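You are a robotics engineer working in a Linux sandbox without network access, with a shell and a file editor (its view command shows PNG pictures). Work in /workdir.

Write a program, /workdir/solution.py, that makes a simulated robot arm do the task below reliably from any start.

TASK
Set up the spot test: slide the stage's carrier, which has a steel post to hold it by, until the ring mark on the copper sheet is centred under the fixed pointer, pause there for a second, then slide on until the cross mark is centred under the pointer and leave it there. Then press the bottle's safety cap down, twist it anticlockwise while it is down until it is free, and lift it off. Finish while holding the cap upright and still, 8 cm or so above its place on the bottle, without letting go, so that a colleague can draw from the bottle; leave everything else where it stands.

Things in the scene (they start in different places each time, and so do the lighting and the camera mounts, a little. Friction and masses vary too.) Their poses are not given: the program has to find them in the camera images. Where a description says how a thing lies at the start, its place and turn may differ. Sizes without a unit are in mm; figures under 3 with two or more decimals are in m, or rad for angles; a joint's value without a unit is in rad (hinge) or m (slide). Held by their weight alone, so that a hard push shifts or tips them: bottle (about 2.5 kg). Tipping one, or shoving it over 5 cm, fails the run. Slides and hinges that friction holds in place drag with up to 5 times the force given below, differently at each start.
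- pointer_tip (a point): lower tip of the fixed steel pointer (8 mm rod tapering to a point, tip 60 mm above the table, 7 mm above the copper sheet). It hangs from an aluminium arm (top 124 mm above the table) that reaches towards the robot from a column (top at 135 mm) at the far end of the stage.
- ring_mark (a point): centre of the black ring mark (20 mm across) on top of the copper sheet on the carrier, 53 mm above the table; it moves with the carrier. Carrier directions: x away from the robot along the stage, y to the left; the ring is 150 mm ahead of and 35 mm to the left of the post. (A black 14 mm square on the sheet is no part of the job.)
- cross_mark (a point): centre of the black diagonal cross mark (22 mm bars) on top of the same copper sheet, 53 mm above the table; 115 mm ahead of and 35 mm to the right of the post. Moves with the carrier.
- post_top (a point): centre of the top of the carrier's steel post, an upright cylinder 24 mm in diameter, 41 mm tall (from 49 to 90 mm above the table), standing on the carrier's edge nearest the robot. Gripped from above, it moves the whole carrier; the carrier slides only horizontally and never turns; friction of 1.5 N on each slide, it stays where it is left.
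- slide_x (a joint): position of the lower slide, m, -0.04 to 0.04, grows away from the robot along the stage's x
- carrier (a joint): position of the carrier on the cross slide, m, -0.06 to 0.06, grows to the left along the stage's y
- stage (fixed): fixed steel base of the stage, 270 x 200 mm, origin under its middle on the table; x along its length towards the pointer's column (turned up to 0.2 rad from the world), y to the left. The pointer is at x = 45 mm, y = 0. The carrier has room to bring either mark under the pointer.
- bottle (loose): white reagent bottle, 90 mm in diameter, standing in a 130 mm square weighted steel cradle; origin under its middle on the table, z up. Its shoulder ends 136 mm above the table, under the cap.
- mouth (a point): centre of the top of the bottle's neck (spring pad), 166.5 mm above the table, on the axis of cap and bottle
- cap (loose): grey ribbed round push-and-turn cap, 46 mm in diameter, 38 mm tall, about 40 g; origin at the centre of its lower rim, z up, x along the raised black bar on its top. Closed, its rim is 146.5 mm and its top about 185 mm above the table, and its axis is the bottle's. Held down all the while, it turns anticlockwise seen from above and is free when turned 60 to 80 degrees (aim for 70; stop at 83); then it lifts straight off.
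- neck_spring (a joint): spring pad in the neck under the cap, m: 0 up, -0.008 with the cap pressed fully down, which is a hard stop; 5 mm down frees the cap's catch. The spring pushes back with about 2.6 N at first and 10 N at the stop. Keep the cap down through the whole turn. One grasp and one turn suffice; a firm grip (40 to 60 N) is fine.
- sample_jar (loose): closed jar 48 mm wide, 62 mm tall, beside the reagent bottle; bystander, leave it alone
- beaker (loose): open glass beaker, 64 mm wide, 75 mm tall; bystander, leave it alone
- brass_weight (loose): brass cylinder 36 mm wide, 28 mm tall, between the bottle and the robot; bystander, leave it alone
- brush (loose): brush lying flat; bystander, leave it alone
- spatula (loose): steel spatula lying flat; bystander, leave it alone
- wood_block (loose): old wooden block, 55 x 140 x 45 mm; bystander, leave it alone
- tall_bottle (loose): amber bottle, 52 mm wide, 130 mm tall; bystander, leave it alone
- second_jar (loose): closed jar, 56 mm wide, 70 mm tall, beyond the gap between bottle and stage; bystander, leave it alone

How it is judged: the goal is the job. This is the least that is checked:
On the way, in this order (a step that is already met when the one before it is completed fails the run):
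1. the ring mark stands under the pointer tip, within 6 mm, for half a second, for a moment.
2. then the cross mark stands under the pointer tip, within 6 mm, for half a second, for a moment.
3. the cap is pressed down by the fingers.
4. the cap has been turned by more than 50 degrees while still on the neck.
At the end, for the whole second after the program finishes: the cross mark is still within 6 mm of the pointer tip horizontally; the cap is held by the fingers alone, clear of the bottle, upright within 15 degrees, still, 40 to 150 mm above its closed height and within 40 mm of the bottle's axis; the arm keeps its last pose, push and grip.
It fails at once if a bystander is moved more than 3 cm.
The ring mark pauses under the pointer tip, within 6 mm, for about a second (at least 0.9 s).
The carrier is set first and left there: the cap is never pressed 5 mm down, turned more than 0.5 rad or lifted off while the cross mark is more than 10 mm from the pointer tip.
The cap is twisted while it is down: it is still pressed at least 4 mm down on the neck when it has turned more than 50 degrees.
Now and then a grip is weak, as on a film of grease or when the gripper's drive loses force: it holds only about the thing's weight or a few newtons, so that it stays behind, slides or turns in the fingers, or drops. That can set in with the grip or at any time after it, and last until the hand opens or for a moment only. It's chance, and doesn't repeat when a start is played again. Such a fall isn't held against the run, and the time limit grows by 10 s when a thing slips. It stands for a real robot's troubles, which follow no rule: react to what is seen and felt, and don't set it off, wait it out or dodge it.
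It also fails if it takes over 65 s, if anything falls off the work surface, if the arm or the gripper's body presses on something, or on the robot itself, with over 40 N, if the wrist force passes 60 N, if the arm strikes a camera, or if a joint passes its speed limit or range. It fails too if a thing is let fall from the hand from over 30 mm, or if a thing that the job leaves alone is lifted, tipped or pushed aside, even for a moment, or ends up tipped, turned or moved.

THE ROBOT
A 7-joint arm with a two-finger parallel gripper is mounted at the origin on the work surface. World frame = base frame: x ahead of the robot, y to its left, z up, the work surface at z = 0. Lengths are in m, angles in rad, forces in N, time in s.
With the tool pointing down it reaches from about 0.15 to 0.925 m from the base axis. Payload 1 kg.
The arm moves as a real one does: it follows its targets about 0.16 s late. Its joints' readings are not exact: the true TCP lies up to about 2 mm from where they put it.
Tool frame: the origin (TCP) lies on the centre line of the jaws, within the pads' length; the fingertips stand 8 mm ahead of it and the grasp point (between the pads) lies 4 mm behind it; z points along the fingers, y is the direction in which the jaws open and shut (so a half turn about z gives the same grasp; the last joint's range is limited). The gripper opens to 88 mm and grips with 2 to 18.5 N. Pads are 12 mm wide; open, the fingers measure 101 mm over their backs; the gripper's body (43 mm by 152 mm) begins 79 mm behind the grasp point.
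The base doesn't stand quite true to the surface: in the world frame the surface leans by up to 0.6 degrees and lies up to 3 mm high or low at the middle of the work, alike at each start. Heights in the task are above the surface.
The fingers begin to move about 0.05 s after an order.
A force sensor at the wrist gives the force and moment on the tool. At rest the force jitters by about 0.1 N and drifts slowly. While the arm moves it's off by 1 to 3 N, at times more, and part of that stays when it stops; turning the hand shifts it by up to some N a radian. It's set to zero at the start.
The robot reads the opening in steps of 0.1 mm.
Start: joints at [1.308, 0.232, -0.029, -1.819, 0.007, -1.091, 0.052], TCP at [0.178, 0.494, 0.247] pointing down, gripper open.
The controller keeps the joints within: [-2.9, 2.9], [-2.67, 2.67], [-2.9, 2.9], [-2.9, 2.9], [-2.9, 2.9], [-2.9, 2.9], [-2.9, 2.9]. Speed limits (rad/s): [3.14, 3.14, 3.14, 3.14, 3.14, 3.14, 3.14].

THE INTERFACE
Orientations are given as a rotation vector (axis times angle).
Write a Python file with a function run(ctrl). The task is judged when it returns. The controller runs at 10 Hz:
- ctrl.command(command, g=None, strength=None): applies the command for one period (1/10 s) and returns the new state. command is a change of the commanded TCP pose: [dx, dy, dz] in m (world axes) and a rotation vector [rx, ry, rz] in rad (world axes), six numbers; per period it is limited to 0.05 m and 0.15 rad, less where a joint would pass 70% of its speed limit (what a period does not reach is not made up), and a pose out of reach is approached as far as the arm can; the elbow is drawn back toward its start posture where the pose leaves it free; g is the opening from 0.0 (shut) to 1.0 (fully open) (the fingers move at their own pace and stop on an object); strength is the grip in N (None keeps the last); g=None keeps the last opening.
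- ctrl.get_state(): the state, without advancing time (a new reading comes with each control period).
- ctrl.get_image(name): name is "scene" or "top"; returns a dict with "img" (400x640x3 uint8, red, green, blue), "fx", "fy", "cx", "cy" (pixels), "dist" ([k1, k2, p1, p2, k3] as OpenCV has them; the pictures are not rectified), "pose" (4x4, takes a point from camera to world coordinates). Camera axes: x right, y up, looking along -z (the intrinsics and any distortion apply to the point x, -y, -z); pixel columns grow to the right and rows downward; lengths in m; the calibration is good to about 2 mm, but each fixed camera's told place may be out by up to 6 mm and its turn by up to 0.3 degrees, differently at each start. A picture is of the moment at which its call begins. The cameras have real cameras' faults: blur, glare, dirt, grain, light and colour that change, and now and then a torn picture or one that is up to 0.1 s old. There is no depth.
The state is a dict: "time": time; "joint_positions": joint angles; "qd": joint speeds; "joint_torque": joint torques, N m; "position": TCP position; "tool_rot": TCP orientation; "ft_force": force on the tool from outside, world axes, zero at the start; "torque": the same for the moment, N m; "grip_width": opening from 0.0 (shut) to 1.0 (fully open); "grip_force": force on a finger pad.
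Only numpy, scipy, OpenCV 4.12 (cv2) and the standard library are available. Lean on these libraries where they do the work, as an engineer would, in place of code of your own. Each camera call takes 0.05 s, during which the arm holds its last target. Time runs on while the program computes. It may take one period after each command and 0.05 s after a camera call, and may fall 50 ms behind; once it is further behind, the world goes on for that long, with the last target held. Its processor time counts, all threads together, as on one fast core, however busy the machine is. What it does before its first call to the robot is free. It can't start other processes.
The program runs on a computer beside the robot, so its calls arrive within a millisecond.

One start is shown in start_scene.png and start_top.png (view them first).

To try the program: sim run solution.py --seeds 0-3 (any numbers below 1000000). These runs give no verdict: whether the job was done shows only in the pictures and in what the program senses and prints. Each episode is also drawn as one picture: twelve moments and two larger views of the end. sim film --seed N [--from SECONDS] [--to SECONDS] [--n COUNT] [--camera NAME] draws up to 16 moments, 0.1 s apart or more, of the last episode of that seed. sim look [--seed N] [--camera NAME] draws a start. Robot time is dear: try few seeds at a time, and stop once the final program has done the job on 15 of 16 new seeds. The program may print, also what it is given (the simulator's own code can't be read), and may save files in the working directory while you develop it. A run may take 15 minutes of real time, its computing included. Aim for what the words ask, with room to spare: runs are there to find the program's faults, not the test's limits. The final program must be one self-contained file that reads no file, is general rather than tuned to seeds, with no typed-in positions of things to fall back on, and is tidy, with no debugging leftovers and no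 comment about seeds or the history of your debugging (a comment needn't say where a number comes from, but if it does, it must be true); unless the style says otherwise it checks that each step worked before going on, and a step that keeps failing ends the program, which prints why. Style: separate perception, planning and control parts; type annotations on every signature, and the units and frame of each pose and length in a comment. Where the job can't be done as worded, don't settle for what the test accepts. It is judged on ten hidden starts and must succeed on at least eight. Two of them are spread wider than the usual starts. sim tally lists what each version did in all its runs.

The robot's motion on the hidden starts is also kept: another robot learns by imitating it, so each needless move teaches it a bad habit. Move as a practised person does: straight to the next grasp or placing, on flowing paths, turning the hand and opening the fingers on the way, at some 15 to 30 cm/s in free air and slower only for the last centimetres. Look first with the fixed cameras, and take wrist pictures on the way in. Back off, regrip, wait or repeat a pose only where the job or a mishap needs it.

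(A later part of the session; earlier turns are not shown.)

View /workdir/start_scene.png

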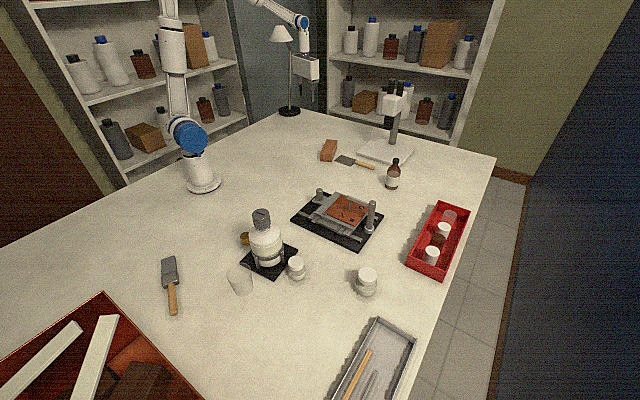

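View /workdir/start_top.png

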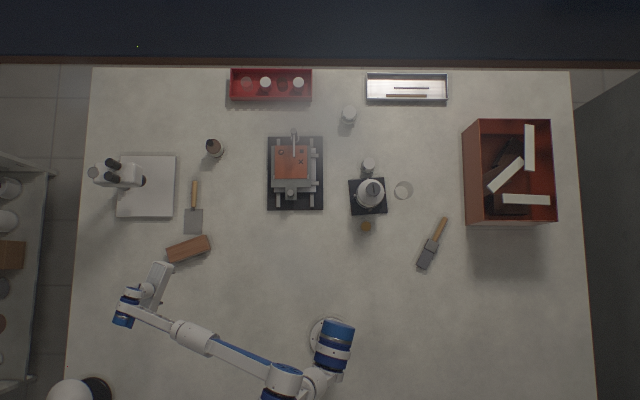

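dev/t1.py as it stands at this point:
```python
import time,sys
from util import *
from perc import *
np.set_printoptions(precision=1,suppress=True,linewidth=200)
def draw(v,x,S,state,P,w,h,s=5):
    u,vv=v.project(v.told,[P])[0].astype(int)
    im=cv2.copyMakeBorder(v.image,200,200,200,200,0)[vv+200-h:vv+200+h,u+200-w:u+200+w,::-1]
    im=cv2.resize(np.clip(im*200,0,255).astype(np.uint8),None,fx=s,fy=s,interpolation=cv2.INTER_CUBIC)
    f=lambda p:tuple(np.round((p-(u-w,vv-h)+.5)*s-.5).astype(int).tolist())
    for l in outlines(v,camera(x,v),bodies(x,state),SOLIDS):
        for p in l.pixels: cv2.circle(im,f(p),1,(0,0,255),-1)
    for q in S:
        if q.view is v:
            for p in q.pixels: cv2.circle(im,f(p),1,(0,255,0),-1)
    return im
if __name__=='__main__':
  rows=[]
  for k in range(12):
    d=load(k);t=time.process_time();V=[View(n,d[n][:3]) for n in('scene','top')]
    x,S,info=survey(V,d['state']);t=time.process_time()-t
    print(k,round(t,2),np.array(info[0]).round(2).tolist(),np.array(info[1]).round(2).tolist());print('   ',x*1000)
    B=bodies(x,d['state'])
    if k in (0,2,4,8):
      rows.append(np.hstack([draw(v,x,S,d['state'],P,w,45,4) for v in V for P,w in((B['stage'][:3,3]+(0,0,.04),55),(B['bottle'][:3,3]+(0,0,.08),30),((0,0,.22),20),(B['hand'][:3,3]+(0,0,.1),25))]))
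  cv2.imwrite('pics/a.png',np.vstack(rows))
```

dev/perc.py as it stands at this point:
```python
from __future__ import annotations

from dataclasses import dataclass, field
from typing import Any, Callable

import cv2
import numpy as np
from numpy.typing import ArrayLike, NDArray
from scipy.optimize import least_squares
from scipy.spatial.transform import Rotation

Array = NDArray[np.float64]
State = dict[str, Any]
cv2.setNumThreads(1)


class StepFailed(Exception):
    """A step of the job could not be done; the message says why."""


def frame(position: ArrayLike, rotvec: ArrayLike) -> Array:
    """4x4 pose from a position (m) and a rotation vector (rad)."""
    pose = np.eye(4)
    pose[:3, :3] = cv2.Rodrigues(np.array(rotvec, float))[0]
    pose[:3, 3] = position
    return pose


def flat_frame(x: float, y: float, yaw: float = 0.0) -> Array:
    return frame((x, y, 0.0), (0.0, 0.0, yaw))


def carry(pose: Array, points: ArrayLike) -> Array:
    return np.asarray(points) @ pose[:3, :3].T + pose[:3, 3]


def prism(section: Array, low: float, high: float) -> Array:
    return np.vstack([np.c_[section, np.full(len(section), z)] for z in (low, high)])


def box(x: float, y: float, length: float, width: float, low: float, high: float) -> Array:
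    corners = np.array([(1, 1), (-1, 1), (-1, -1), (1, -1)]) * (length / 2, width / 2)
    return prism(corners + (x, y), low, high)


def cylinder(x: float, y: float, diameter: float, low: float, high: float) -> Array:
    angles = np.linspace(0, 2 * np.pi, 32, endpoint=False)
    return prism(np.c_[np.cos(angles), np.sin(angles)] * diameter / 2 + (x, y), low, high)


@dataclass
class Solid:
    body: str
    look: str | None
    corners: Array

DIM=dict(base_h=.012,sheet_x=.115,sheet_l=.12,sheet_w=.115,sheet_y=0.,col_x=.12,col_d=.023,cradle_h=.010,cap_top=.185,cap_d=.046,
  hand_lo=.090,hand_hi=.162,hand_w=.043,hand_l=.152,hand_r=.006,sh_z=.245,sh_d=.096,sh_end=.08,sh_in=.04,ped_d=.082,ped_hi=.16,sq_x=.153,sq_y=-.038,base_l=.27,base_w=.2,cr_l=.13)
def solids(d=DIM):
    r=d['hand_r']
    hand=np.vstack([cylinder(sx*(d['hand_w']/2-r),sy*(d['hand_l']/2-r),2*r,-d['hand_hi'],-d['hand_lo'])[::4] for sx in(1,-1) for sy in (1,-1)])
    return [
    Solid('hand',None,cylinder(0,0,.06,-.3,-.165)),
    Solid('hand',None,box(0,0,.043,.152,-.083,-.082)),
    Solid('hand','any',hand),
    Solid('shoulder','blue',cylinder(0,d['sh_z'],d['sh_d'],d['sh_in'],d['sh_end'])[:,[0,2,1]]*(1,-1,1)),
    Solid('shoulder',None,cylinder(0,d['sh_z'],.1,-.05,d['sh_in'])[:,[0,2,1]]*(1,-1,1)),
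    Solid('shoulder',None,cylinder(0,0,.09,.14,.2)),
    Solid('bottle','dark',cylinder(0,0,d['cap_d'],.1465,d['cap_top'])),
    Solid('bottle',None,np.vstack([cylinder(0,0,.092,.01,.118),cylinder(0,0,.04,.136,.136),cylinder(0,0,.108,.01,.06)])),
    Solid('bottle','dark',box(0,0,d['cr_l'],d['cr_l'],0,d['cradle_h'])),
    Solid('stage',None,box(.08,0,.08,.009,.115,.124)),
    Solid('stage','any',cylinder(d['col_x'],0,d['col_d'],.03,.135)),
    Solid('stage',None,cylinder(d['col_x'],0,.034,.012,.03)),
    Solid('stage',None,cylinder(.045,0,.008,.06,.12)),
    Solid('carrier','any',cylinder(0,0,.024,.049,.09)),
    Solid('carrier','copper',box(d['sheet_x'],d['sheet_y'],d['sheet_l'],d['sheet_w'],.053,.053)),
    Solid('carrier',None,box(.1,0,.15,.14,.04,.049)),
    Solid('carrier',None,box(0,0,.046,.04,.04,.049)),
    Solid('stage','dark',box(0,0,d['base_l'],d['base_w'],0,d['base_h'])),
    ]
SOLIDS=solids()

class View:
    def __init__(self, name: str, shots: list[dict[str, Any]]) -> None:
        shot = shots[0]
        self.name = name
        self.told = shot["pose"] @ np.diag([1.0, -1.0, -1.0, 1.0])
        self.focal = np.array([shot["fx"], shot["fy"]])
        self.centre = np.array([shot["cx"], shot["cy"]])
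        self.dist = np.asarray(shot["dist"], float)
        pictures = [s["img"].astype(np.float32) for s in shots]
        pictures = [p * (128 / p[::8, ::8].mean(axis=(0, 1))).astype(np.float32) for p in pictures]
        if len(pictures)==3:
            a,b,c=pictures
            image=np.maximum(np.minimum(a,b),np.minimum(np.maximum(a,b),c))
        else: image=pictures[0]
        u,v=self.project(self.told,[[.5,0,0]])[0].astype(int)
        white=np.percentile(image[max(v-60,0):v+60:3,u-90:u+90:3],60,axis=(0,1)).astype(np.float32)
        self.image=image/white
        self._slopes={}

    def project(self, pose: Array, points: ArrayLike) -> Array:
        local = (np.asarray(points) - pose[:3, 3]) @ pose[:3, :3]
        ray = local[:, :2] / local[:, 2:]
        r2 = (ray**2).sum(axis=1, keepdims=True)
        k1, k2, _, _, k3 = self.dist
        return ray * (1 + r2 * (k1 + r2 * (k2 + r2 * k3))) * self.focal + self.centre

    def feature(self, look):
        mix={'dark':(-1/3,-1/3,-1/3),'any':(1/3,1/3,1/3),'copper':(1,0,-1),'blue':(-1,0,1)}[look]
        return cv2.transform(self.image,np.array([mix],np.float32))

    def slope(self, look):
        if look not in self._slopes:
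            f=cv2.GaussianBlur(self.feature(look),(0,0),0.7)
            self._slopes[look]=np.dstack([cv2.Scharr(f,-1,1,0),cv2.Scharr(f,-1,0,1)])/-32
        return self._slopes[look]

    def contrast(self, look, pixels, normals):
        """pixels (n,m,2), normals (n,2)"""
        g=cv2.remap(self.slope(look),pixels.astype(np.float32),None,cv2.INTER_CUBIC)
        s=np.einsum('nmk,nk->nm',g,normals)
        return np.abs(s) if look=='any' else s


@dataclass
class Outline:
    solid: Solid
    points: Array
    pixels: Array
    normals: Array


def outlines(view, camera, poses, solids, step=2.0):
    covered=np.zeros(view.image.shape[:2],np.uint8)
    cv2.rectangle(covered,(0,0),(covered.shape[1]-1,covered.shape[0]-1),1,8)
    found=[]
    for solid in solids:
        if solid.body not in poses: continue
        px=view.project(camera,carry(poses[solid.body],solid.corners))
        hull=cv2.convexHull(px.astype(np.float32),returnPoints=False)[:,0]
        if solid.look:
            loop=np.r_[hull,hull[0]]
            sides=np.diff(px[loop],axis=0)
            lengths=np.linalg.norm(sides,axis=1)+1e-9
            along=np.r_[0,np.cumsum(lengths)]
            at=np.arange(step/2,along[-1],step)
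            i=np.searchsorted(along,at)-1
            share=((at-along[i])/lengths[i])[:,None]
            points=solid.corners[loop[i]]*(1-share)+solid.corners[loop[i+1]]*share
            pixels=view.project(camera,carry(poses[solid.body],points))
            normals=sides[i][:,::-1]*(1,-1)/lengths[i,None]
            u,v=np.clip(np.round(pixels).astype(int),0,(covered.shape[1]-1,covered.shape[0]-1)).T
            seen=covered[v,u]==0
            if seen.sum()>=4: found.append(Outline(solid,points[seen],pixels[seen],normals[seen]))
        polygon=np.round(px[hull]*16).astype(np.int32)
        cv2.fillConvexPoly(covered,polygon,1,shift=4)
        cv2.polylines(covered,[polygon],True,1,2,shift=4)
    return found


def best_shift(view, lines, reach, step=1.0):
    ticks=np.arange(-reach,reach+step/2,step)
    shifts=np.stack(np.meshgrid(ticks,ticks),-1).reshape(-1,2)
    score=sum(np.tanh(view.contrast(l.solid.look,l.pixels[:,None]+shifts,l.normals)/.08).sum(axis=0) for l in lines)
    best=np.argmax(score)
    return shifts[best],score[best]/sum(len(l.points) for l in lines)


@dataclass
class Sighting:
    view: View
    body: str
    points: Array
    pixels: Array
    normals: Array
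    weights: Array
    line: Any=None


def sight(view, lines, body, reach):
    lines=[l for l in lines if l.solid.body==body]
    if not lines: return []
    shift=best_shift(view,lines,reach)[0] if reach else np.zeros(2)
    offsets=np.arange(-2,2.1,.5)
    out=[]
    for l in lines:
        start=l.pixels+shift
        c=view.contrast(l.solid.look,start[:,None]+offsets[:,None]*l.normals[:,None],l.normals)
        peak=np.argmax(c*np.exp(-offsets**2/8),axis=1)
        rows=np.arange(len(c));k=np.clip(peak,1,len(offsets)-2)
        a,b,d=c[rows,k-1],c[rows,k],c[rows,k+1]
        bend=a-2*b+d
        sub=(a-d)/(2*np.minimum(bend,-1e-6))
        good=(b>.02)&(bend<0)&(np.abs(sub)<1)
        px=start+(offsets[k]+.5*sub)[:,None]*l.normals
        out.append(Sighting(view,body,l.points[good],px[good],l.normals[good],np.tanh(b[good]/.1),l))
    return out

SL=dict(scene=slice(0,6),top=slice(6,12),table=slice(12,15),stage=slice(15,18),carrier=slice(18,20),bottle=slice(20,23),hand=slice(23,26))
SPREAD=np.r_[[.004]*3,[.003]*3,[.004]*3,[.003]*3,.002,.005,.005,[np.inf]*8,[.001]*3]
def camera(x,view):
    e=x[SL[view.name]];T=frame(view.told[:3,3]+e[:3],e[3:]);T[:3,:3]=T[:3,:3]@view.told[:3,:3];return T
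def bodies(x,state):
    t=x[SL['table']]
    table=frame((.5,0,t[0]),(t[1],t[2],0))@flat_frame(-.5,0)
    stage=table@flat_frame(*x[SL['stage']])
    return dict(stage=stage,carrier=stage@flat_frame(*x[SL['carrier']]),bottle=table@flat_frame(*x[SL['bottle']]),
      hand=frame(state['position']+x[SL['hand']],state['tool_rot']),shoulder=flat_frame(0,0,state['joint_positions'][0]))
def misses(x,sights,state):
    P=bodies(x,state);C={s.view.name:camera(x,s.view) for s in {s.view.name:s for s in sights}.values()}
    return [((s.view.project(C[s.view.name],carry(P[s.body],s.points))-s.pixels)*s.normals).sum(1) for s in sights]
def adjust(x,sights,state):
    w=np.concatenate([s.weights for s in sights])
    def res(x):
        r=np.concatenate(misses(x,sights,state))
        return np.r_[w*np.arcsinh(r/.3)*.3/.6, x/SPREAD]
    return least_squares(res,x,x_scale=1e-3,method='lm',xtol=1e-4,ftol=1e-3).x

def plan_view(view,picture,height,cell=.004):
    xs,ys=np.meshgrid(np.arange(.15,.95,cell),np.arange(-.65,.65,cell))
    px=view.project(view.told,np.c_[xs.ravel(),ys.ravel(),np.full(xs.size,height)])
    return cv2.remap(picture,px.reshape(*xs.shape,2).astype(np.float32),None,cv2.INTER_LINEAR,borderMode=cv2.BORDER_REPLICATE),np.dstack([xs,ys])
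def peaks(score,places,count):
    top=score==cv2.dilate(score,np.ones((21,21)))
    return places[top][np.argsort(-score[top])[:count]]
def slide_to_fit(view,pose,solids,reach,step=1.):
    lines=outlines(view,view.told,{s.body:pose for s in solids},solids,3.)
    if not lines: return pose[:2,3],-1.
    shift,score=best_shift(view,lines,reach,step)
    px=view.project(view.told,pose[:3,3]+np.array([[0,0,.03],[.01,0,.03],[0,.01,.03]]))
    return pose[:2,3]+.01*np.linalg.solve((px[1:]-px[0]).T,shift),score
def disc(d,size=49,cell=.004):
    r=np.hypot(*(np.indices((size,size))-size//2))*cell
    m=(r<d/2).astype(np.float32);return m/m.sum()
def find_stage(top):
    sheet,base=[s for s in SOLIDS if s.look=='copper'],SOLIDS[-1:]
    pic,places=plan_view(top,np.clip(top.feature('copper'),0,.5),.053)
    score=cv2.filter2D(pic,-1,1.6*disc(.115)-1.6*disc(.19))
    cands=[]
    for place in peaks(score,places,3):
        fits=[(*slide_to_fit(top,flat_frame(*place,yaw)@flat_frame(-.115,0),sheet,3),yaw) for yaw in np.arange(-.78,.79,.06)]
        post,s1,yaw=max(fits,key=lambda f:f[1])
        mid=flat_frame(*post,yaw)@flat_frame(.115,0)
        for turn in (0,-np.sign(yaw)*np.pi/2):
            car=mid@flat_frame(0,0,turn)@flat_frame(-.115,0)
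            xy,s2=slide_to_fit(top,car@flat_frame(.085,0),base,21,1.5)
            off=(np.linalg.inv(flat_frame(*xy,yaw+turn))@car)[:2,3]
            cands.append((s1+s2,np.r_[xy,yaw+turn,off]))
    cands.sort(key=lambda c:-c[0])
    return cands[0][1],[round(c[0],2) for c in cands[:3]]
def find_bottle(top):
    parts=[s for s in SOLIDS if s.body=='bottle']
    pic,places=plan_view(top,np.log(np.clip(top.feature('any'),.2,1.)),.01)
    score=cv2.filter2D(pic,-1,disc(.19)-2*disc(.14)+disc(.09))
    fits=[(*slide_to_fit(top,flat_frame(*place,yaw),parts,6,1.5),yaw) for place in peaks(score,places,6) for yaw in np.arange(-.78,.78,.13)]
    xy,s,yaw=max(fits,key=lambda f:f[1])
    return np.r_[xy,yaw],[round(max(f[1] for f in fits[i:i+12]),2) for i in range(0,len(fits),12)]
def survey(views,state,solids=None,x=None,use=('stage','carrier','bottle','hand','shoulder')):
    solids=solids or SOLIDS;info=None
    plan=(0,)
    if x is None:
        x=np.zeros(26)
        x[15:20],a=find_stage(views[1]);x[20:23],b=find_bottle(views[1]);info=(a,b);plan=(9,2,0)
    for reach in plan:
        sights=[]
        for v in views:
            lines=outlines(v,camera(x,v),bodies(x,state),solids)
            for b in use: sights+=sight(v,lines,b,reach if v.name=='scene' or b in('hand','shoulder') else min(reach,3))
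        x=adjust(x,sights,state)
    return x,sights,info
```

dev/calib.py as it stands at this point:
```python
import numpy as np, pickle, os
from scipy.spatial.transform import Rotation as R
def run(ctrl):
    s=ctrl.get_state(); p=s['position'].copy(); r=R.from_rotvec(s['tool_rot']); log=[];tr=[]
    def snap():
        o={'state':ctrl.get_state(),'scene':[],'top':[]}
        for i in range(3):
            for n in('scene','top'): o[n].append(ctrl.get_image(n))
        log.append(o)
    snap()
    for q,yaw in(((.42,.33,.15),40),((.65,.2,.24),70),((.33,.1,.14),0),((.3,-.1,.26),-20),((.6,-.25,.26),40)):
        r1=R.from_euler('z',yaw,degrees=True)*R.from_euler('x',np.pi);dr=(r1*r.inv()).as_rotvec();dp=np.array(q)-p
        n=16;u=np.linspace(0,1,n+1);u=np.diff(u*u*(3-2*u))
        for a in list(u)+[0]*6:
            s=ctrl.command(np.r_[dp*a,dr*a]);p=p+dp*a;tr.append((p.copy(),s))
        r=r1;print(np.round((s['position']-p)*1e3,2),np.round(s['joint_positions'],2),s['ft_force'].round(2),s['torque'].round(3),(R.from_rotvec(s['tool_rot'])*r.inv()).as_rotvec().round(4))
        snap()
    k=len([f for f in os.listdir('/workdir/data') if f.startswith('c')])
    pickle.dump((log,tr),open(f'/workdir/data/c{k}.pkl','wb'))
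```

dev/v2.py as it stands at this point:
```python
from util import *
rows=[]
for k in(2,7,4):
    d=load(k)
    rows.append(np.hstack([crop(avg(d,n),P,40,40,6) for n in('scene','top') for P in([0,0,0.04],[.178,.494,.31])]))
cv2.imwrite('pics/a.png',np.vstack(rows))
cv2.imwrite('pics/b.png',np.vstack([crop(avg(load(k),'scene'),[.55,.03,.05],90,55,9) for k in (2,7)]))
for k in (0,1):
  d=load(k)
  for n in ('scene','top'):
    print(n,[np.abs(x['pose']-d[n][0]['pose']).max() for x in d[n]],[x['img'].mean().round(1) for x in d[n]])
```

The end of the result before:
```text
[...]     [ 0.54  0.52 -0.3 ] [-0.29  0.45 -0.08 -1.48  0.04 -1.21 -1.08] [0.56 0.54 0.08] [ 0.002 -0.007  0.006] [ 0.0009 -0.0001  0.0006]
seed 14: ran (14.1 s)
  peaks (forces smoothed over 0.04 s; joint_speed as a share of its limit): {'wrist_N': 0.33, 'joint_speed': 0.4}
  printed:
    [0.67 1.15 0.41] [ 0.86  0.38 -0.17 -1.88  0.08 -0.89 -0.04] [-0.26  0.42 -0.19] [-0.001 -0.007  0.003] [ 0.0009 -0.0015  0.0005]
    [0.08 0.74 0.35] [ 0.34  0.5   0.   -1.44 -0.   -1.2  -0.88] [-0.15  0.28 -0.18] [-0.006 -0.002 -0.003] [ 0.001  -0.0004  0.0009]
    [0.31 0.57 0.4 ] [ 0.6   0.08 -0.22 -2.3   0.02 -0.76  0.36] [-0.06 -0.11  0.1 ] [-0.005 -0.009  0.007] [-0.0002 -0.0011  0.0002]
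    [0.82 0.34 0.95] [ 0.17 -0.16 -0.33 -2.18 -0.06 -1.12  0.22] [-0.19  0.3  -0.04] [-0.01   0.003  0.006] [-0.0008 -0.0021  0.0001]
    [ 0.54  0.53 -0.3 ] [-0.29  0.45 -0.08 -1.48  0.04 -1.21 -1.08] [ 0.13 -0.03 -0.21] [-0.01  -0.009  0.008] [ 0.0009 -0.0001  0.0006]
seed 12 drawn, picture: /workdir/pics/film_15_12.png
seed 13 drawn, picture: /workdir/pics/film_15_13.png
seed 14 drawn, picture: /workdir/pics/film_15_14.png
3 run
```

```bash
cd /workdir; python3 - <<'E'
s=open('dev/perc.py').read()
s=s.replace("    normals: Array\n\n\ndef outlines","    normals: Array\n    mix: Any=None\n\n\ndef outlines")
s=s.replace("Outline(solid,points[seen],pixels[seen],normals[seen])","Outline(solid,points[seen],pixels[seen],normals[seen],(loop[i][seen],loop[i+1][seen],share[seen]))")
s=s.replace("np.tanh(b[good]/.1),l))","np.tanh(b[good]/.1),(l,good)))")
s=s.replace("""    Solid('hand',None,box(0,0,.043,.152,-.083,-.082)),
    Solid('hand','any',hand),""","""    Solid('hand','any',hand),
    Solid('hand',None,box(0,0,.043,.152,-.09,-.083)),
    *[Solid('hand',None,box(0,s*.049,.018,.016,-.083,-.044)) for s in (1,-1)],
    *[Solid('hand','any',box(0,s*(.044+d['f_t']/2),d['f_w'],d['f_t'],-.044,d['f_tip'])) for s in (1,-1)],""")
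s=s.replace("DIM=dict(","DIM=dict(f_t=.0065,f_w=.012,f_tip=.008,post_d=.024,sh_x=0.,cap_lo=.1465,")
s=s.replace("cylinder(0,0,.024,.049,.09)","cylinder(0,0,d['post_d'],.049,.09)").replace("cylinder(0,d['sh_z'],d['sh_d']","cylinder(d['sh_x'],d['sh_z'],d['sh_d']").replace("d['cap_d'],.1465","d['cap_d'],d['cap_lo']")
open('dev/perc.py','w').write(s)
E
cat > dev/dims.py <<'E'
import perc
from t1 import *
from scipy.sparse import lil_matrix
import json
eps=[[load(k)] for k in range(12)]+[pickle.load(open(f'data/c{k}.pkl','rb'))[0] for k in range(3)]
VS=[[[View(n,d[n][:3]) for n in('scene','top')] for d in e] for e in eps]
X=[survey(V[0],e[0]['state'])[0] for V,e in zip(VS,eps)]
D=dict(DIM);D.update(sh_z=.267,sh_end=.075)
free=['base_h','sheet_l','sheet_w','sheet_x','col_x','col_d','cradle_h','cap_top','cap_lo','cap_d','hand_lo','hand_hi','hand_w','hand_l','sh_z','sh_d','sh_end','sh_in','f_t','f_w','post_d']
bias=np.zeros(2);table=np.zeros(3)
for it in range(7):
    SO=solids(D);idx={id(s):i for i,s in enumerate(SO)}
    nG=len(free)+5;n=nG+23*len(eps);H=np.zeros((n,n));g=np.zeros(n);allr={}
    dSO=[solids({**D,f:D[f]+1e-4}) for f in free]
    for ei,(V,e) in enumerate(zip(VS,eps)):
        x=X[ei];x[12:15]=table
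        for pi,(vv,d) in enumerate(zip(V,e)):
            st=d['state'];x[23:]=0
            S=[]
            for v in vv:
                L=outlines(v,camera(x,v),bodies(x,st),SO)
                for b in (('stage','carrier','bottle','hand','shoulder') if pi==0 else ('hand','shoulder')): S+=sight(v,L,b,3 if it<3 else 0)
            S=[s for s in S if len(s.points)]
            B=np.concatenate([np.tile([(s.line[0].solid.look=='dark')*(s.view.name==nm) for nm in('scene','top')],(len(s.points),1)) for s in S]).astype(float)
            r0=np.concatenate(misses(x,S,st));r=r0+B@bias
            for s,m in zip(S,misses(x,S,st)): allr.setdefault((s.view.name,idx[id(s.line[0].solid)],s.body),[]).append(m)
            J=[];cols=[]
            for j in range(26):
                y=x.copy();y[j]+=1e-5;J.append((np.concatenate(misses(y,S,st))-r0)/1e-5)
            Jd=[]
            for so in dSO:
                S2=[]
                for s in S:
                    l,good=s.line;a,b,sh=[m[good] for m in l.mix];c=so[idx[id(l.solid)]].corners
                    S2.append(Sighting(s.view,s.body,c[a]*(1-sh)+c[b]*sh,s.pixels,s.normals,s.weights))
                Jd.append((np.concatenate(misses(x,S2,st))-r0)/1e-4)
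            J=np.array(J).T;A=np.c_[np.array(Jd).T,B,J[:,12:15],J[:,:12],J[:,15:23],J[:,23:]]
            w=np.concatenate([s.weights for s in S])**2/(1+(r/.35)**2)/.5**2
            h=A.T@(A*w[:,None]);gg=A.T@(w*r);h[-3:,-3:]+=np.eye(3)/.0008**2
            K=h[:-3,-3:]@np.linalg.inv(h[-3:,-3:]);gg=gg[:-3]-K@gg[-3:];h=h[:-3,:-3]-K@h[-3:,:-3]
            c=np.r_[np.arange(nG),nG+23*ei+np.arange(20)];H[np.ix_(c,c)]+=h;g[c]+=gg
        c=nG+23*ei+np.arange(12);H[c,c]+=1/SPREAD[:12]**2;g[c]+=x[:12]/SPREAD[:12]**2
    H+=np.eye(n)*1e-3
    for i,f in enumerate(free):
        pr=1/(.0002 if f=='sheet_x' else .01)**2;H[i,i]+=pr;g[i]+=pr*(D[f]-DIM[f])
    dx=-np.linalg.solve(H,g)
    for i,f in enumerate(free): D[f]+=dx[i]
    bias+=dx[nG-5:nG-3];table+=dx[nG-3:nG]
    for ei in range(len(eps)):
        q=dx[nG+23*ei:];X[ei][:12]+=q[:12];X[ei][15:23]+=q[12:20]
    print({f:round(float(D[f])*1e3,1) for f in free},bias.round(2).tolist(),table*1e3)
print(np.array(X)[:,:12]*1e3,'\n',np.mean(X,0)[:12]*1e3,np.std(X,0)[:12]*1e3)
for k,v in sorted(allr.items()): v=np.concatenate(v);print(k,len(v),np.median(v).round(2),(1.48*np.median(abs(v-np.median(v)))).round(2))
pickle.dump((D,X),open('data/dims.pkl','wb'))
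rows=[]
import t1;t1.SOLIDS=solids(D)
for ei in (12,13):
  for ci in (0,1):
    rows.append(np.hstack([draw(VS[ei][p][ci],X[ei],[],eps[ei][p]['state'],eps[ei][p]['state']['position']+(0,0,.07),40,50,4) for p in range(6)]))
cv2.imwrite('pics/a.png',np.vstack(rows))
E
OMP_NUM_THREADS=1 python3 dev/dims.py
```

View /workdir/pics/a.png

```text
{'base_h': 12.7, 'sheet_l': 120.3, 'sheet_w': 114.7, 'sheet_x': 115.1, 'col_x': 121.0, 'col_d': 22.3, 'cradle_h': 10.8, 'cap_top': 183.9, 'cap_lo': 145.6, 'cap_d': 46.1, 'hand_lo': 87.9, 'hand_hi': 159.3, 'hand_w': 42.2, 'hand_l': 150.7, 'sh_z': 261.4, 'sh_d': 95.9, 'sh_end': 75.8, 'sh_in': 41.8, 'f_t': 6.8, 'f_w': 10.8, 'post_d': 23.1} [-0.16, 0.04] [-3.7 -2.4 -3.2]
{'base_h': 12.9, 'sheet_l': 120.4, 'sheet_w': 114.8, 'sheet_x': 115.2, 'col_x': 121.6, 'col_d': 21.8, 'cradle_h': 10.8, 'cap_top': 183.6, 'cap_lo': 145.7, 'cap_d': 46.2, 'hand_lo': 88.0, 'hand_hi': 159.0, 'hand_w': 41.8, 'hand_l': 150.2, 'sh_z': 259.7, 'sh_d': 95.3, 'sh_end': 76.1, 'sh_in': 42.4, 'f_t': 6.9, 'f_w': 10.2, 'post_d': 22.8} [-0.19, 0.05] [-4.1 -3.4 -3.9]
{'base_h': 12.9, 'sheet_l': 120.4, 'sheet_w': 114.8, 'sheet_x': 115.2, 'col_x': 121.8, 'col_d': 21.6, 'cradle_h': 10.9, 'cap_top': 183.5, 'cap_lo': 145.6, 'cap_d': 46.2, 'hand_lo': 88.3, 'hand_hi': 159.2, 'hand_w': 41.7, 'hand_l': 149.9, 'sh_z': 256.1, 'sh_d': 94.7, 'sh_end': 76.1, 'sh_in': 42.5, 'f_t': 6.9, 'f_w': 9.9, 'post_d': 22.7} [-0.21, 0.05] [-4.1 -3.5 -3.9]
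{'base_h': 12.9, 'sheet_l': 120.5, 'sheet_w': 114.9, 'sheet_x': 115.2, 'col_x': 122.0, 'col_d': 21.5, 'cradle_h': 10.8, 'cap_top': 183.4, 'cap_lo': 145.8, 'cap_d': 46.2, 'hand_lo': 88.4, 'hand_hi': 159.1, 'hand_w': 41.6, 'hand_l': 149.5, 'sh_z': 254.9, 'sh_d': 94.1, 'sh_end': 76.0, 'sh_in': 42.3, 'f_t': 6.9, 'f_w': 9.8, 'post_d': 22.6} [-0.2, 0.06] [-4.2 -3.7 -4. ]
{'base_h': 12.9, 'sheet_l': 120.5, 'sheet_w': 114.9, 'sheet_x': 115.2, 'col_x': 122.0, 'col_d': 21.4, 'cradle_h': 10.7, 'cap_top': 183.3, 'cap_lo': 145.9, 'cap_d': 46.2, 'hand_lo': 88.5, 'hand_hi': 159.1, 'hand_w': 41.6, 'hand_l': 149.3, 'sh_z': 253.2, 'sh_d': 93.8, 'sh_end': 75.9, 'sh_in': 42.1, 'f_t': 6.8, 'f_w': 9.7, 'post_d': 22.6} [-0.2, 0.06] [-4.2 -3.8 -4.1]
{'base_h': 12.9, 'sheet_l': 120.5, 'sheet_w': 114.8, 'sheet_x': 115.2, 'col_x': 122.1, 'col_d': 21.4, 'cradle_h': 10.7, 'cap_top': 183.3, 'cap_lo': 146.0, 'cap_d': 46.3, 'hand_lo': 88.5, 'hand_hi': 159.2, 'hand_w': 41.5, 'hand_l': 149.2, 'sh_z': 251.1, 'sh_d': 93.8, 'sh_end': 75.8, 'sh_in': 41.9, 'f_t': 6.8, 'f_w': 9.7, 'post_d': 22.6} [-0.2, 0.05] [-4.2 -3.7 -4.1]
{'base_h': 12.9, 'sheet_l': 120.4, 'sheet_w': 114.8, 'sheet_x': 115.2, 'col_x': 122.1, 'col_d': 21.4, 'cradle_h': 10.7, 'cap_top': 183.3, 'cap_lo': 146.1, 'cap_d': 46.3, 'hand_lo': 88.5, 'hand_hi': 159.2, 'hand_w': 41.5, 'hand_l': 149.1, 'sh_z': 249.1, 'sh_d': 93.9, 'sh_end': 75.8, 'sh_in': 41.7, 'f_t': 6.8, 'f_w': 9.8, 'post_d': 22.6} [-0.2, 0.05] [-4.2 -3.6 -4.1]
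[[-1.5  0.8 -6.7 -3.8 -3.  -0.1 -1.7 -0.6 -3.3 -2.2  2.1  0.2]
 [ 2.6 -3.1  2.1 -5.1 -0.2  0.4 -2.3 -0.3 -2.2 -1.5  3.4 -1. ]
 [-1.5  0.4 -1.1 -1.2  1.2 -1.   2.5 -4.2 -0.1 -4.8 -1.2 -1.5]
 [ 0.6 -4.1  0.6  0.7  1.8 -1.8 -0.4  0.7 -3.2  2.1  1.  -0.2]
 [ 2.9 -1.4 -3.8 -2.4 -1.1 -1.8  1.3 -0.6  3.2 -0.3 -1.7  2.8]
 [ 0.2 -1.9 -0.9 -1.1 -0.  -1.9 -0.3 -1.   0.9 -1.1 -0.4  2. ]
 [-0.2 -1.6 -1.3 -1.8 -2.5  1.9  2.5  1.  -0.8  0.5  2.6 -4.6]
 [-0.4 -4.2  1.7  2.4  1.9  0.6  1.6  0.4 -0.5 -0.3 -0.1 -0. ]
 [ 0.6 -2.8 -3.1  0.3  1.1 -1.9 -0.4  0.3  0.7  2.1 -0.9 -1. ]
 [ 4.5 -3.  -1.1 -5.6  1.6 -1.5 -5.  -2.6  0.6 -0.8  1.7  0.5]
 [-2.  -4.1 -1.1 -3.8  1.8 -0.6  0.  -0.5  1.5 -1.4  0.4  2.3]
 [ 3.7  1.4  0.4 -0.3 -1.8 -1.1  2.9 -0.8 -0.2  0.3 -2.9 -2. ]
 [-1.  -2.6  0.3  2.4  4.4 -1.1  1.1 -2.   2.  -2.5  2.7  2.2]
 [ 1.7 -2.9 -0.7 -4.8  0.7 -2.8  1.5 -6.   0.7  0.7  0.1 -3.1]
 [ 2.5 -3.1 -1.6  0.1  1.3 -0.6 -1.  -3.9 -3.  -0.2  3.4 -0.5]] 
 [ 0.9 -2.1 -1.1 -1.6  0.5 -0.9  0.2 -1.3 -0.2 -0.6  0.7 -0.2] [2.  1.7 2.1 2.5 1.9 1.2 2.  1.9 1.9 1.7 1.9 2. ]
('scene', 1, 'hand') 1451 0.02 0.35
('scene', 5, 'hand') 395 -0.05 0.37
('scene', 6, 'hand') 312 0.15 0.35
('scene', 7, 'shoulder') 467 0.21 1.19
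('scene', 10, 'bottle') 497 0.11 0.22
('scene', 12, 'bottle') 828 0.2 0.18
('scene', 14, 'stage') 410 -0.02 0.29
('scene', 17, 'carrier') 220 -0.06 0.23
('scene', 18, 'carrier') 679 -0.08 0.19
('scene', 21, 'stage') 1149 0.23 0.14
('top', 1, 'hand') 1130 0.02 0.62
('top', 7, 'shoulder') 1105 0.0 0.24
('top', 10, 'bottle') 323 0.16 0.25
('top', 12, 'bottle') 893 -0.04 0.13
('top', 14, 'stage') 172 0.03 0.48
('top', 17, 'carrier') 155 0.51 0.73
('top', 18, 'carrier') 916 0.03 0.1
('top', 21, 'stage') 1586 -0.08 0.12
```

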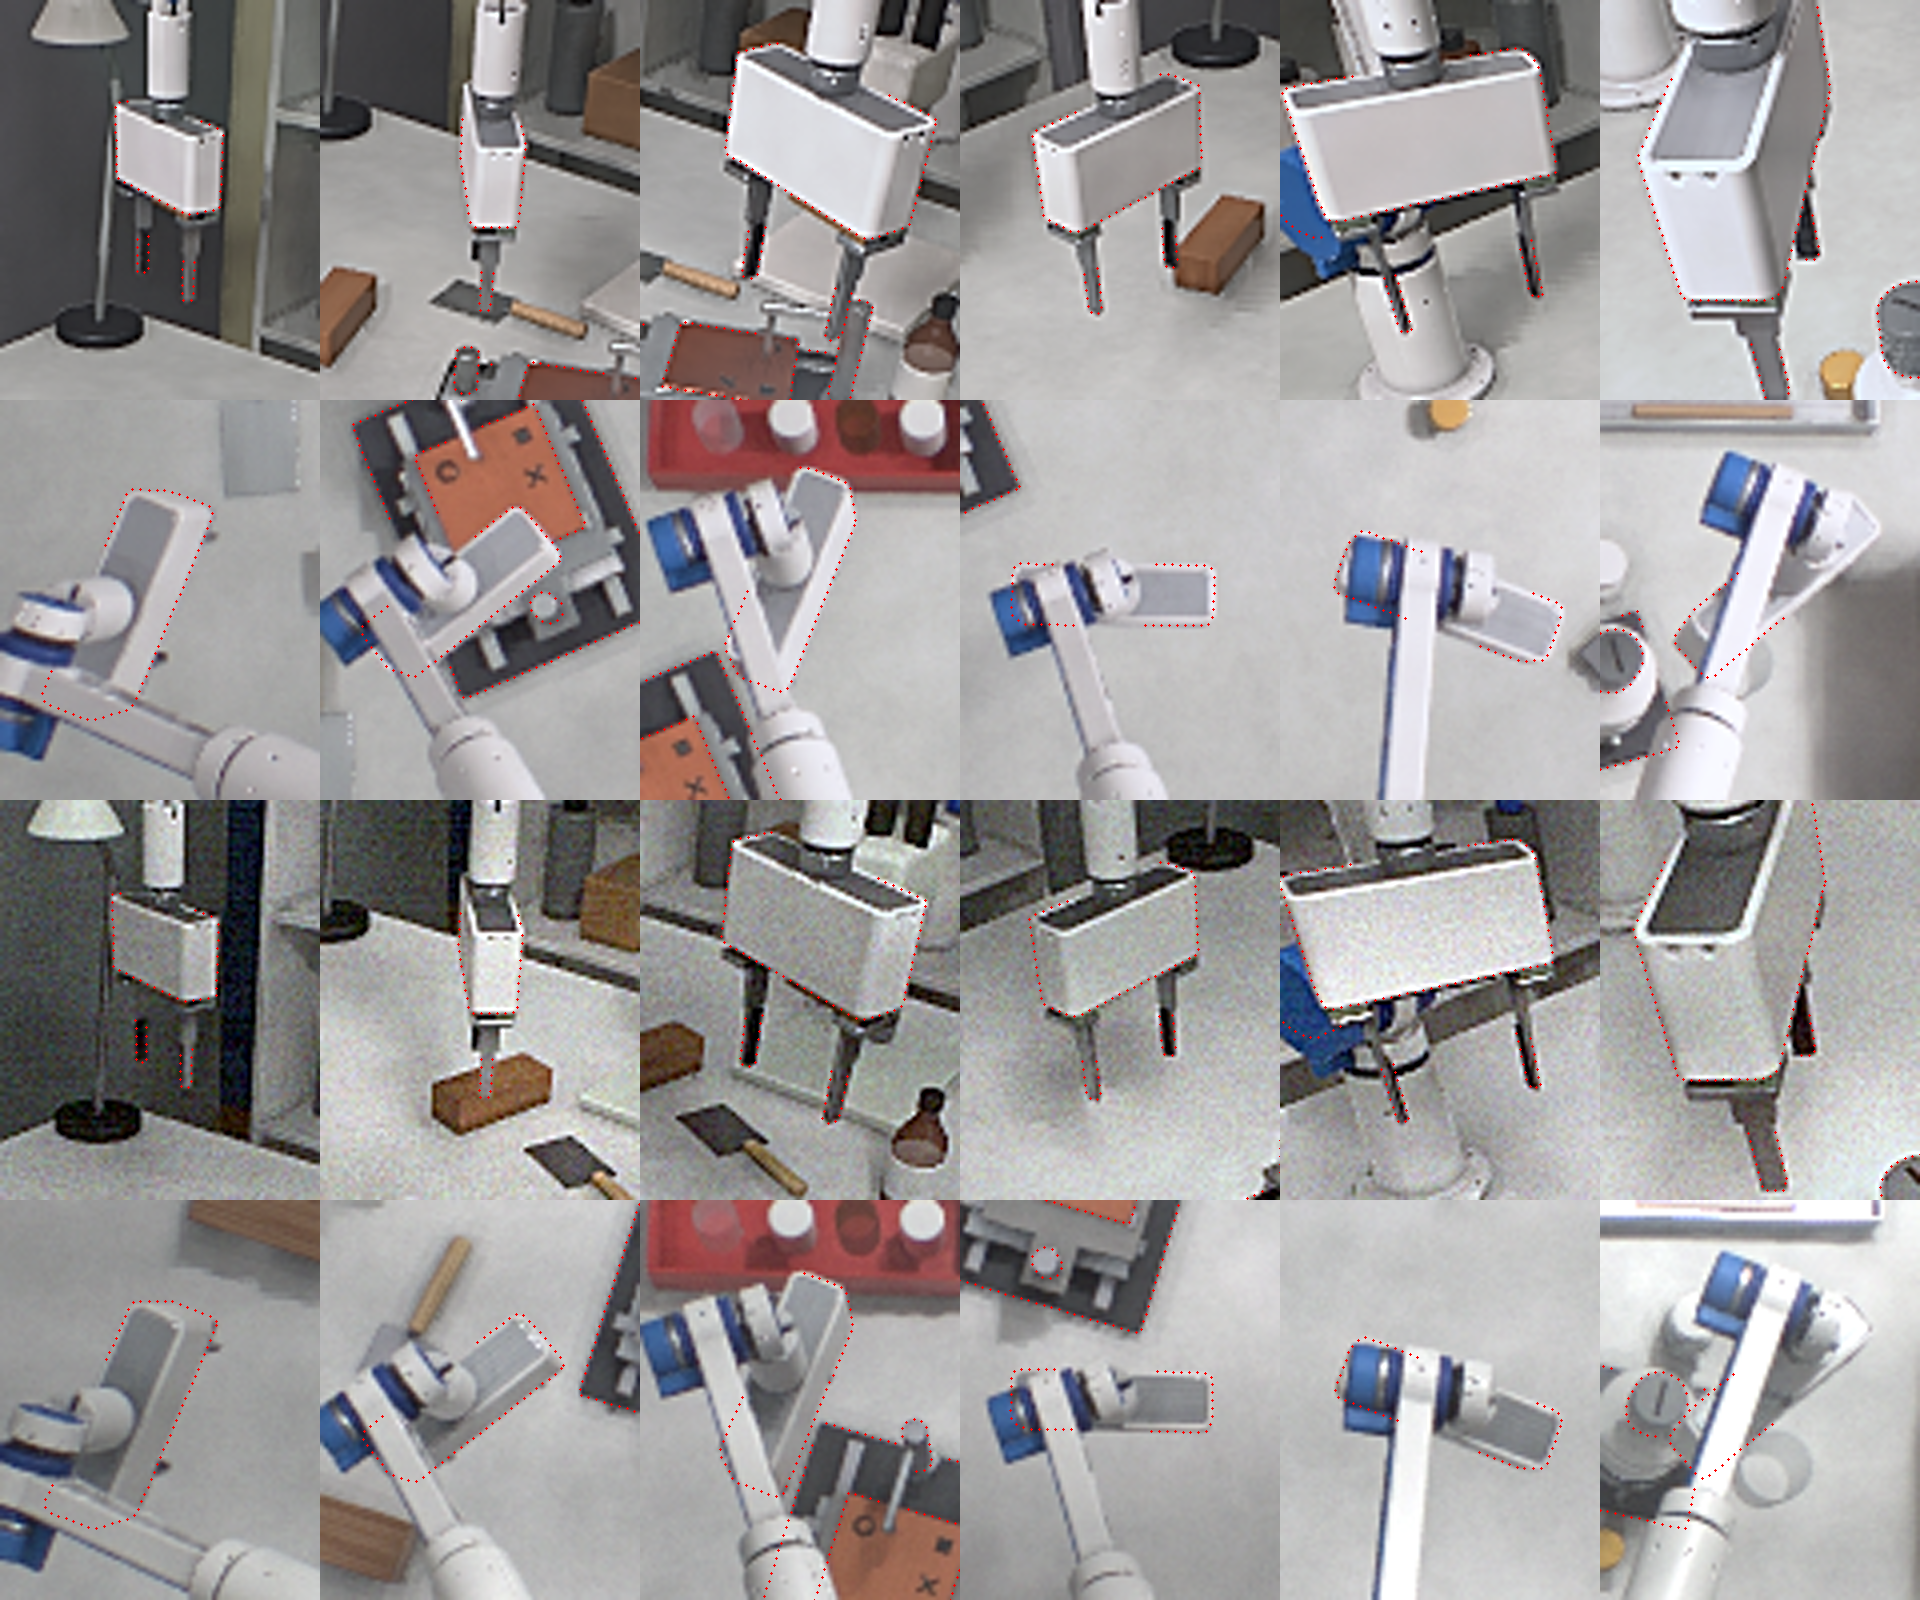

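```bash
cd /workdir; sed -i "s/if solid.look:/if solid.look and not (solid.look=='any' and view.name=='top'):/" dev/perc.py
sed -i "s/D.update(sh_z=.267,sh_end=.075)/D.update(sh_z=.238,sh_end=.076,sh_d=.094,sh_in=.042,hand_lo=.0885,hand_hi=.159,col_x=.122,col_d=.022)/; s/range(7)/range(9)/; s/3 if it<3/3 if it<5/" dev/dims.py
OMP_NUM_THREADS=1 python3 dev/dims.py | tail -38
```

```text
{'base_h': 12.9, 'sheet_l': 120.2, 'sheet_w': 114.5, 'sheet_x': 115.1, 'col_x': 121.9, 'col_d': 21.5, 'cradle_h': 11.1, 'cap_top': 183.5, 'cap_lo': 145.3, 'cap_d': 46.4, 'hand_lo': 88.8, 'hand_hi': 158.7, 'hand_w': 41.8, 'hand_l': 149.0, 'sh_z': 228.1, 'sh_d': 95.5, 'sh_end': 76.1, 'sh_in': 41.2, 'f_t': 6.7, 'f_w': 10.2, 'post_d': 23.1} [-0.25, -0.01] [-3.  -2.2 -4.7]
{'base_h': 12.9, 'sheet_l': 120.2, 'sheet_w': 114.6, 'sheet_x': 115.1, 'col_x': 121.9, 'col_d': 21.5, 'cradle_h': 11.1, 'cap_top': 183.5, 'cap_lo': 145.4, 'cap_d': 46.4, 'hand_lo': 88.8, 'hand_hi': 159.2, 'hand_w': 41.9, 'hand_l': 148.7, 'sh_z': 228.0, 'sh_d': 95.5, 'sh_end': 76.1, 'sh_in': 41.2, 'f_t': 6.7, 'f_w': 10.1, 'post_d': 23.1} [-0.26, -0.0] [-3.1 -2.1 -4.6]
{'base_h': 12.9, 'sheet_l': 120.2, 'sheet_w': 114.6, 'sheet_x': 115.1, 'col_x': 121.9, 'col_d': 21.5, 'cradle_h': 11.1, 'cap_top': 183.4, 'cap_lo': 145.4, 'cap_d': 46.4, 'hand_lo': 88.8, 'hand_hi': 159.4, 'hand_w': 41.9, 'hand_l': 148.5, 'sh_z': 227.9, 'sh_d': 95.5, 'sh_end': 76.1, 'sh_in': 41.3, 'f_t': 6.6, 'f_w': 10.2, 'post_d': 23.0} [-0.26, -0.0] [-3.1 -2.1 -4.6]
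{'base_h': 12.9, 'sheet_l': 120.2, 'sheet_w': 114.6, 'sheet_x': 115.1, 'col_x': 121.9, 'col_d': 21.5, 'cradle_h': 11.0, 'cap_top': 183.4, 'cap_lo': 145.6, 'cap_d': 46.4, 'hand_lo': 88.8, 'hand_hi': 159.4, 'hand_w': 41.9, 'hand_l': 148.4, 'sh_z': 227.9, 'sh_d': 95.5, 'sh_end': 76.1, 'sh_in': 41.2, 'f_t': 6.6, 'f_w': 10.2, 'post_d': 23.1} [-0.26, -0.0] [-3.2 -2.1 -4.6]
{'base_h': 12.9, 'sheet_l': 120.2, 'sheet_w': 114.6, 'sheet_x': 115.1, 'col_x': 121.9, 'col_d': 21.5, 'cradle_h': 11.0, 'cap_top': 183.4, 'cap_lo': 145.8, 'cap_d': 46.5, 'hand_lo': 88.8, 'hand_hi': 159.4, 'hand_w': 41.9, 'hand_l': 148.4, 'sh_z': 227.9, 'sh_d': 95.5, 'sh_end': 76.1, 'sh_in': 41.2, 'f_t': 6.6, 'f_w': 10.2, 'post_d': 23.0} [-0.26, -0.0] [-3.2 -2.1 -4.6]
{'base_h': 13.0, 'sheet_l': 120.2, 'sheet_w': 114.6, 'sheet_x': 115.1, 'col_x': 121.9, 'col_d': 21.5, 'cradle_h': 11.0, 'cap_top': 183.4, 'cap_lo': 145.9, 'cap_d': 46.5, 'hand_lo': 88.8, 'hand_hi': 159.5, 'hand_w': 41.9, 'hand_l': 148.4, 'sh_z': 227.9, 'sh_d': 95.5, 'sh_end': 76.1, 'sh_in': 41.2, 'f_t': 6.6, 'f_w': 10.2, 'post_d': 23.0} [-0.26, -0.0] [-3.2 -2.1 -4.6]
{'base_h': 12.9, 'sheet_l': 120.2, 'sheet_w': 114.6, 'sheet_x': 115.1, 'col_x': 121.9, 'col_d': 21.5, 'cradle_h': 11.0, 'cap_top': 183.4, 'cap_lo': 146.0, 'cap_d': 46.5, 'hand_lo': 88.8, 'hand_hi': 159.5, 'hand_w': 41.9, 'hand_l': 148.4, 'sh_z': 227.9, 'sh_d': 95.5, 'sh_end': 76.1, 'sh_in': 41.2, 'f_t': 6.5, 'f_w': 10.2, 'post_d': 23.0} [-0.26, -0.0] [-3.2 -2.1 -4.6]
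[[-0.9  1.7 -6.5 -3.1 -4.   0.5 -1.2 -0.  -5.5 -2.2  1.2  0.1]
 [ 2.6 -1.5  2.4 -4.5 -1.1  0.8 -1.6  0.1 -4.2 -1.1  3.  -1.1]
 [-0.9  1.5 -0.2 -1.3  1.2 -0.2  2.5 -3.8 -2.4 -4.8 -1.9 -1.5]
 [ 1.  -2.8  0.9  1.8  0.1 -0.8  0.5  1.7 -5.2  2.   0.3  0.2]
 [ 2.2 -1.4 -3.8 -1.2 -2.6 -2.   2.  -1.2  1.3  0.  -2.2  2.7]
 [ 0.3 -0.6 -0.5 -0.2 -1.7 -1.5  0.3 -0.2 -0.9 -1.1 -1.3  2.4]
 [ 0.3 -0.3 -0.9 -0.9 -3.7  2.8  2.2  1.7 -2.7  0.4  1.4 -3.4]
 [-2.1 -1.5  2.1  2.9  1.6  1.4  0.5  0.9 -1.3  0.5 -0.1  0.8]
 [ 1.4 -1.4 -2.8  0.9  0.4 -0.9  1.6  1.  -1.3  2.1 -0.8 -0.6]
 [ 4.9 -1.3 -0.7 -4.9  0.3 -0.4 -2.9 -1.3 -0.5 -0.9  2.   0.9]
 [-1.4 -3.6 -0.7 -2.6  0.   0.3  0.3  0.5 -0.8 -1.7 -0.7  2.2]
 [ 4.2  2.3  0.5  0.4 -2.4 -0.8  3.5 -0.9 -2.3  0.7 -3.5 -1.4]
 [-0.7 -2.7  1.5  2.3  3.1 -0.8  0.6 -0.4 -3.  -3.2  1.1  0.2]
 [ 1.1 -2.5 -0.4 -4.3 -0.4 -3.1  2.3 -3.4 -4.6 -0.5 -0.7 -3.9]
 [ 2.7 -3.  -1.5  0.5  1.4 -1.2  0.1 -2.3 -7.4 -0.8  2.9 -1.8]] 
 [ 1.  -1.1 -0.7 -0.9 -0.5 -0.4  0.7 -0.5 -2.7 -0.7  0.  -0.3] [2.  1.7 2.2 2.4 2.  1.4 1.6 1.6 2.2 1.8 1.8 1.9]
('scene', 1, 'hand') 1445 0.01 0.3
('scene', 5, 'hand') 395 -0.06 0.5
('scene', 6, 'hand') 313 0.2 0.37
('scene', 7, 'shoulder') 1287 -0.03 0.19
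('scene', 10, 'bottle') 506 0.17 0.23
('scene', 12, 'bottle') 831 0.25 0.18
('scene', 14, 'stage') 411 -0.0 0.3
('scene', 17, 'carrier') 217 0.02 0.22
('scene', 18, 'carrier') 679 -0.07 0.18
('scene', 21, 'stage') 1145 0.29 0.14
('top', 7, 'shoulder') 1085 0.04 0.18
('top', 10, 'bottle') 324 0.2 0.23
('top', 12, 'bottle') 897 -0.0 0.13
('top', 18, 'carrier') 918 0.03 0.11
('top', 21, 'stage') 1597 -0.02 0.12
```

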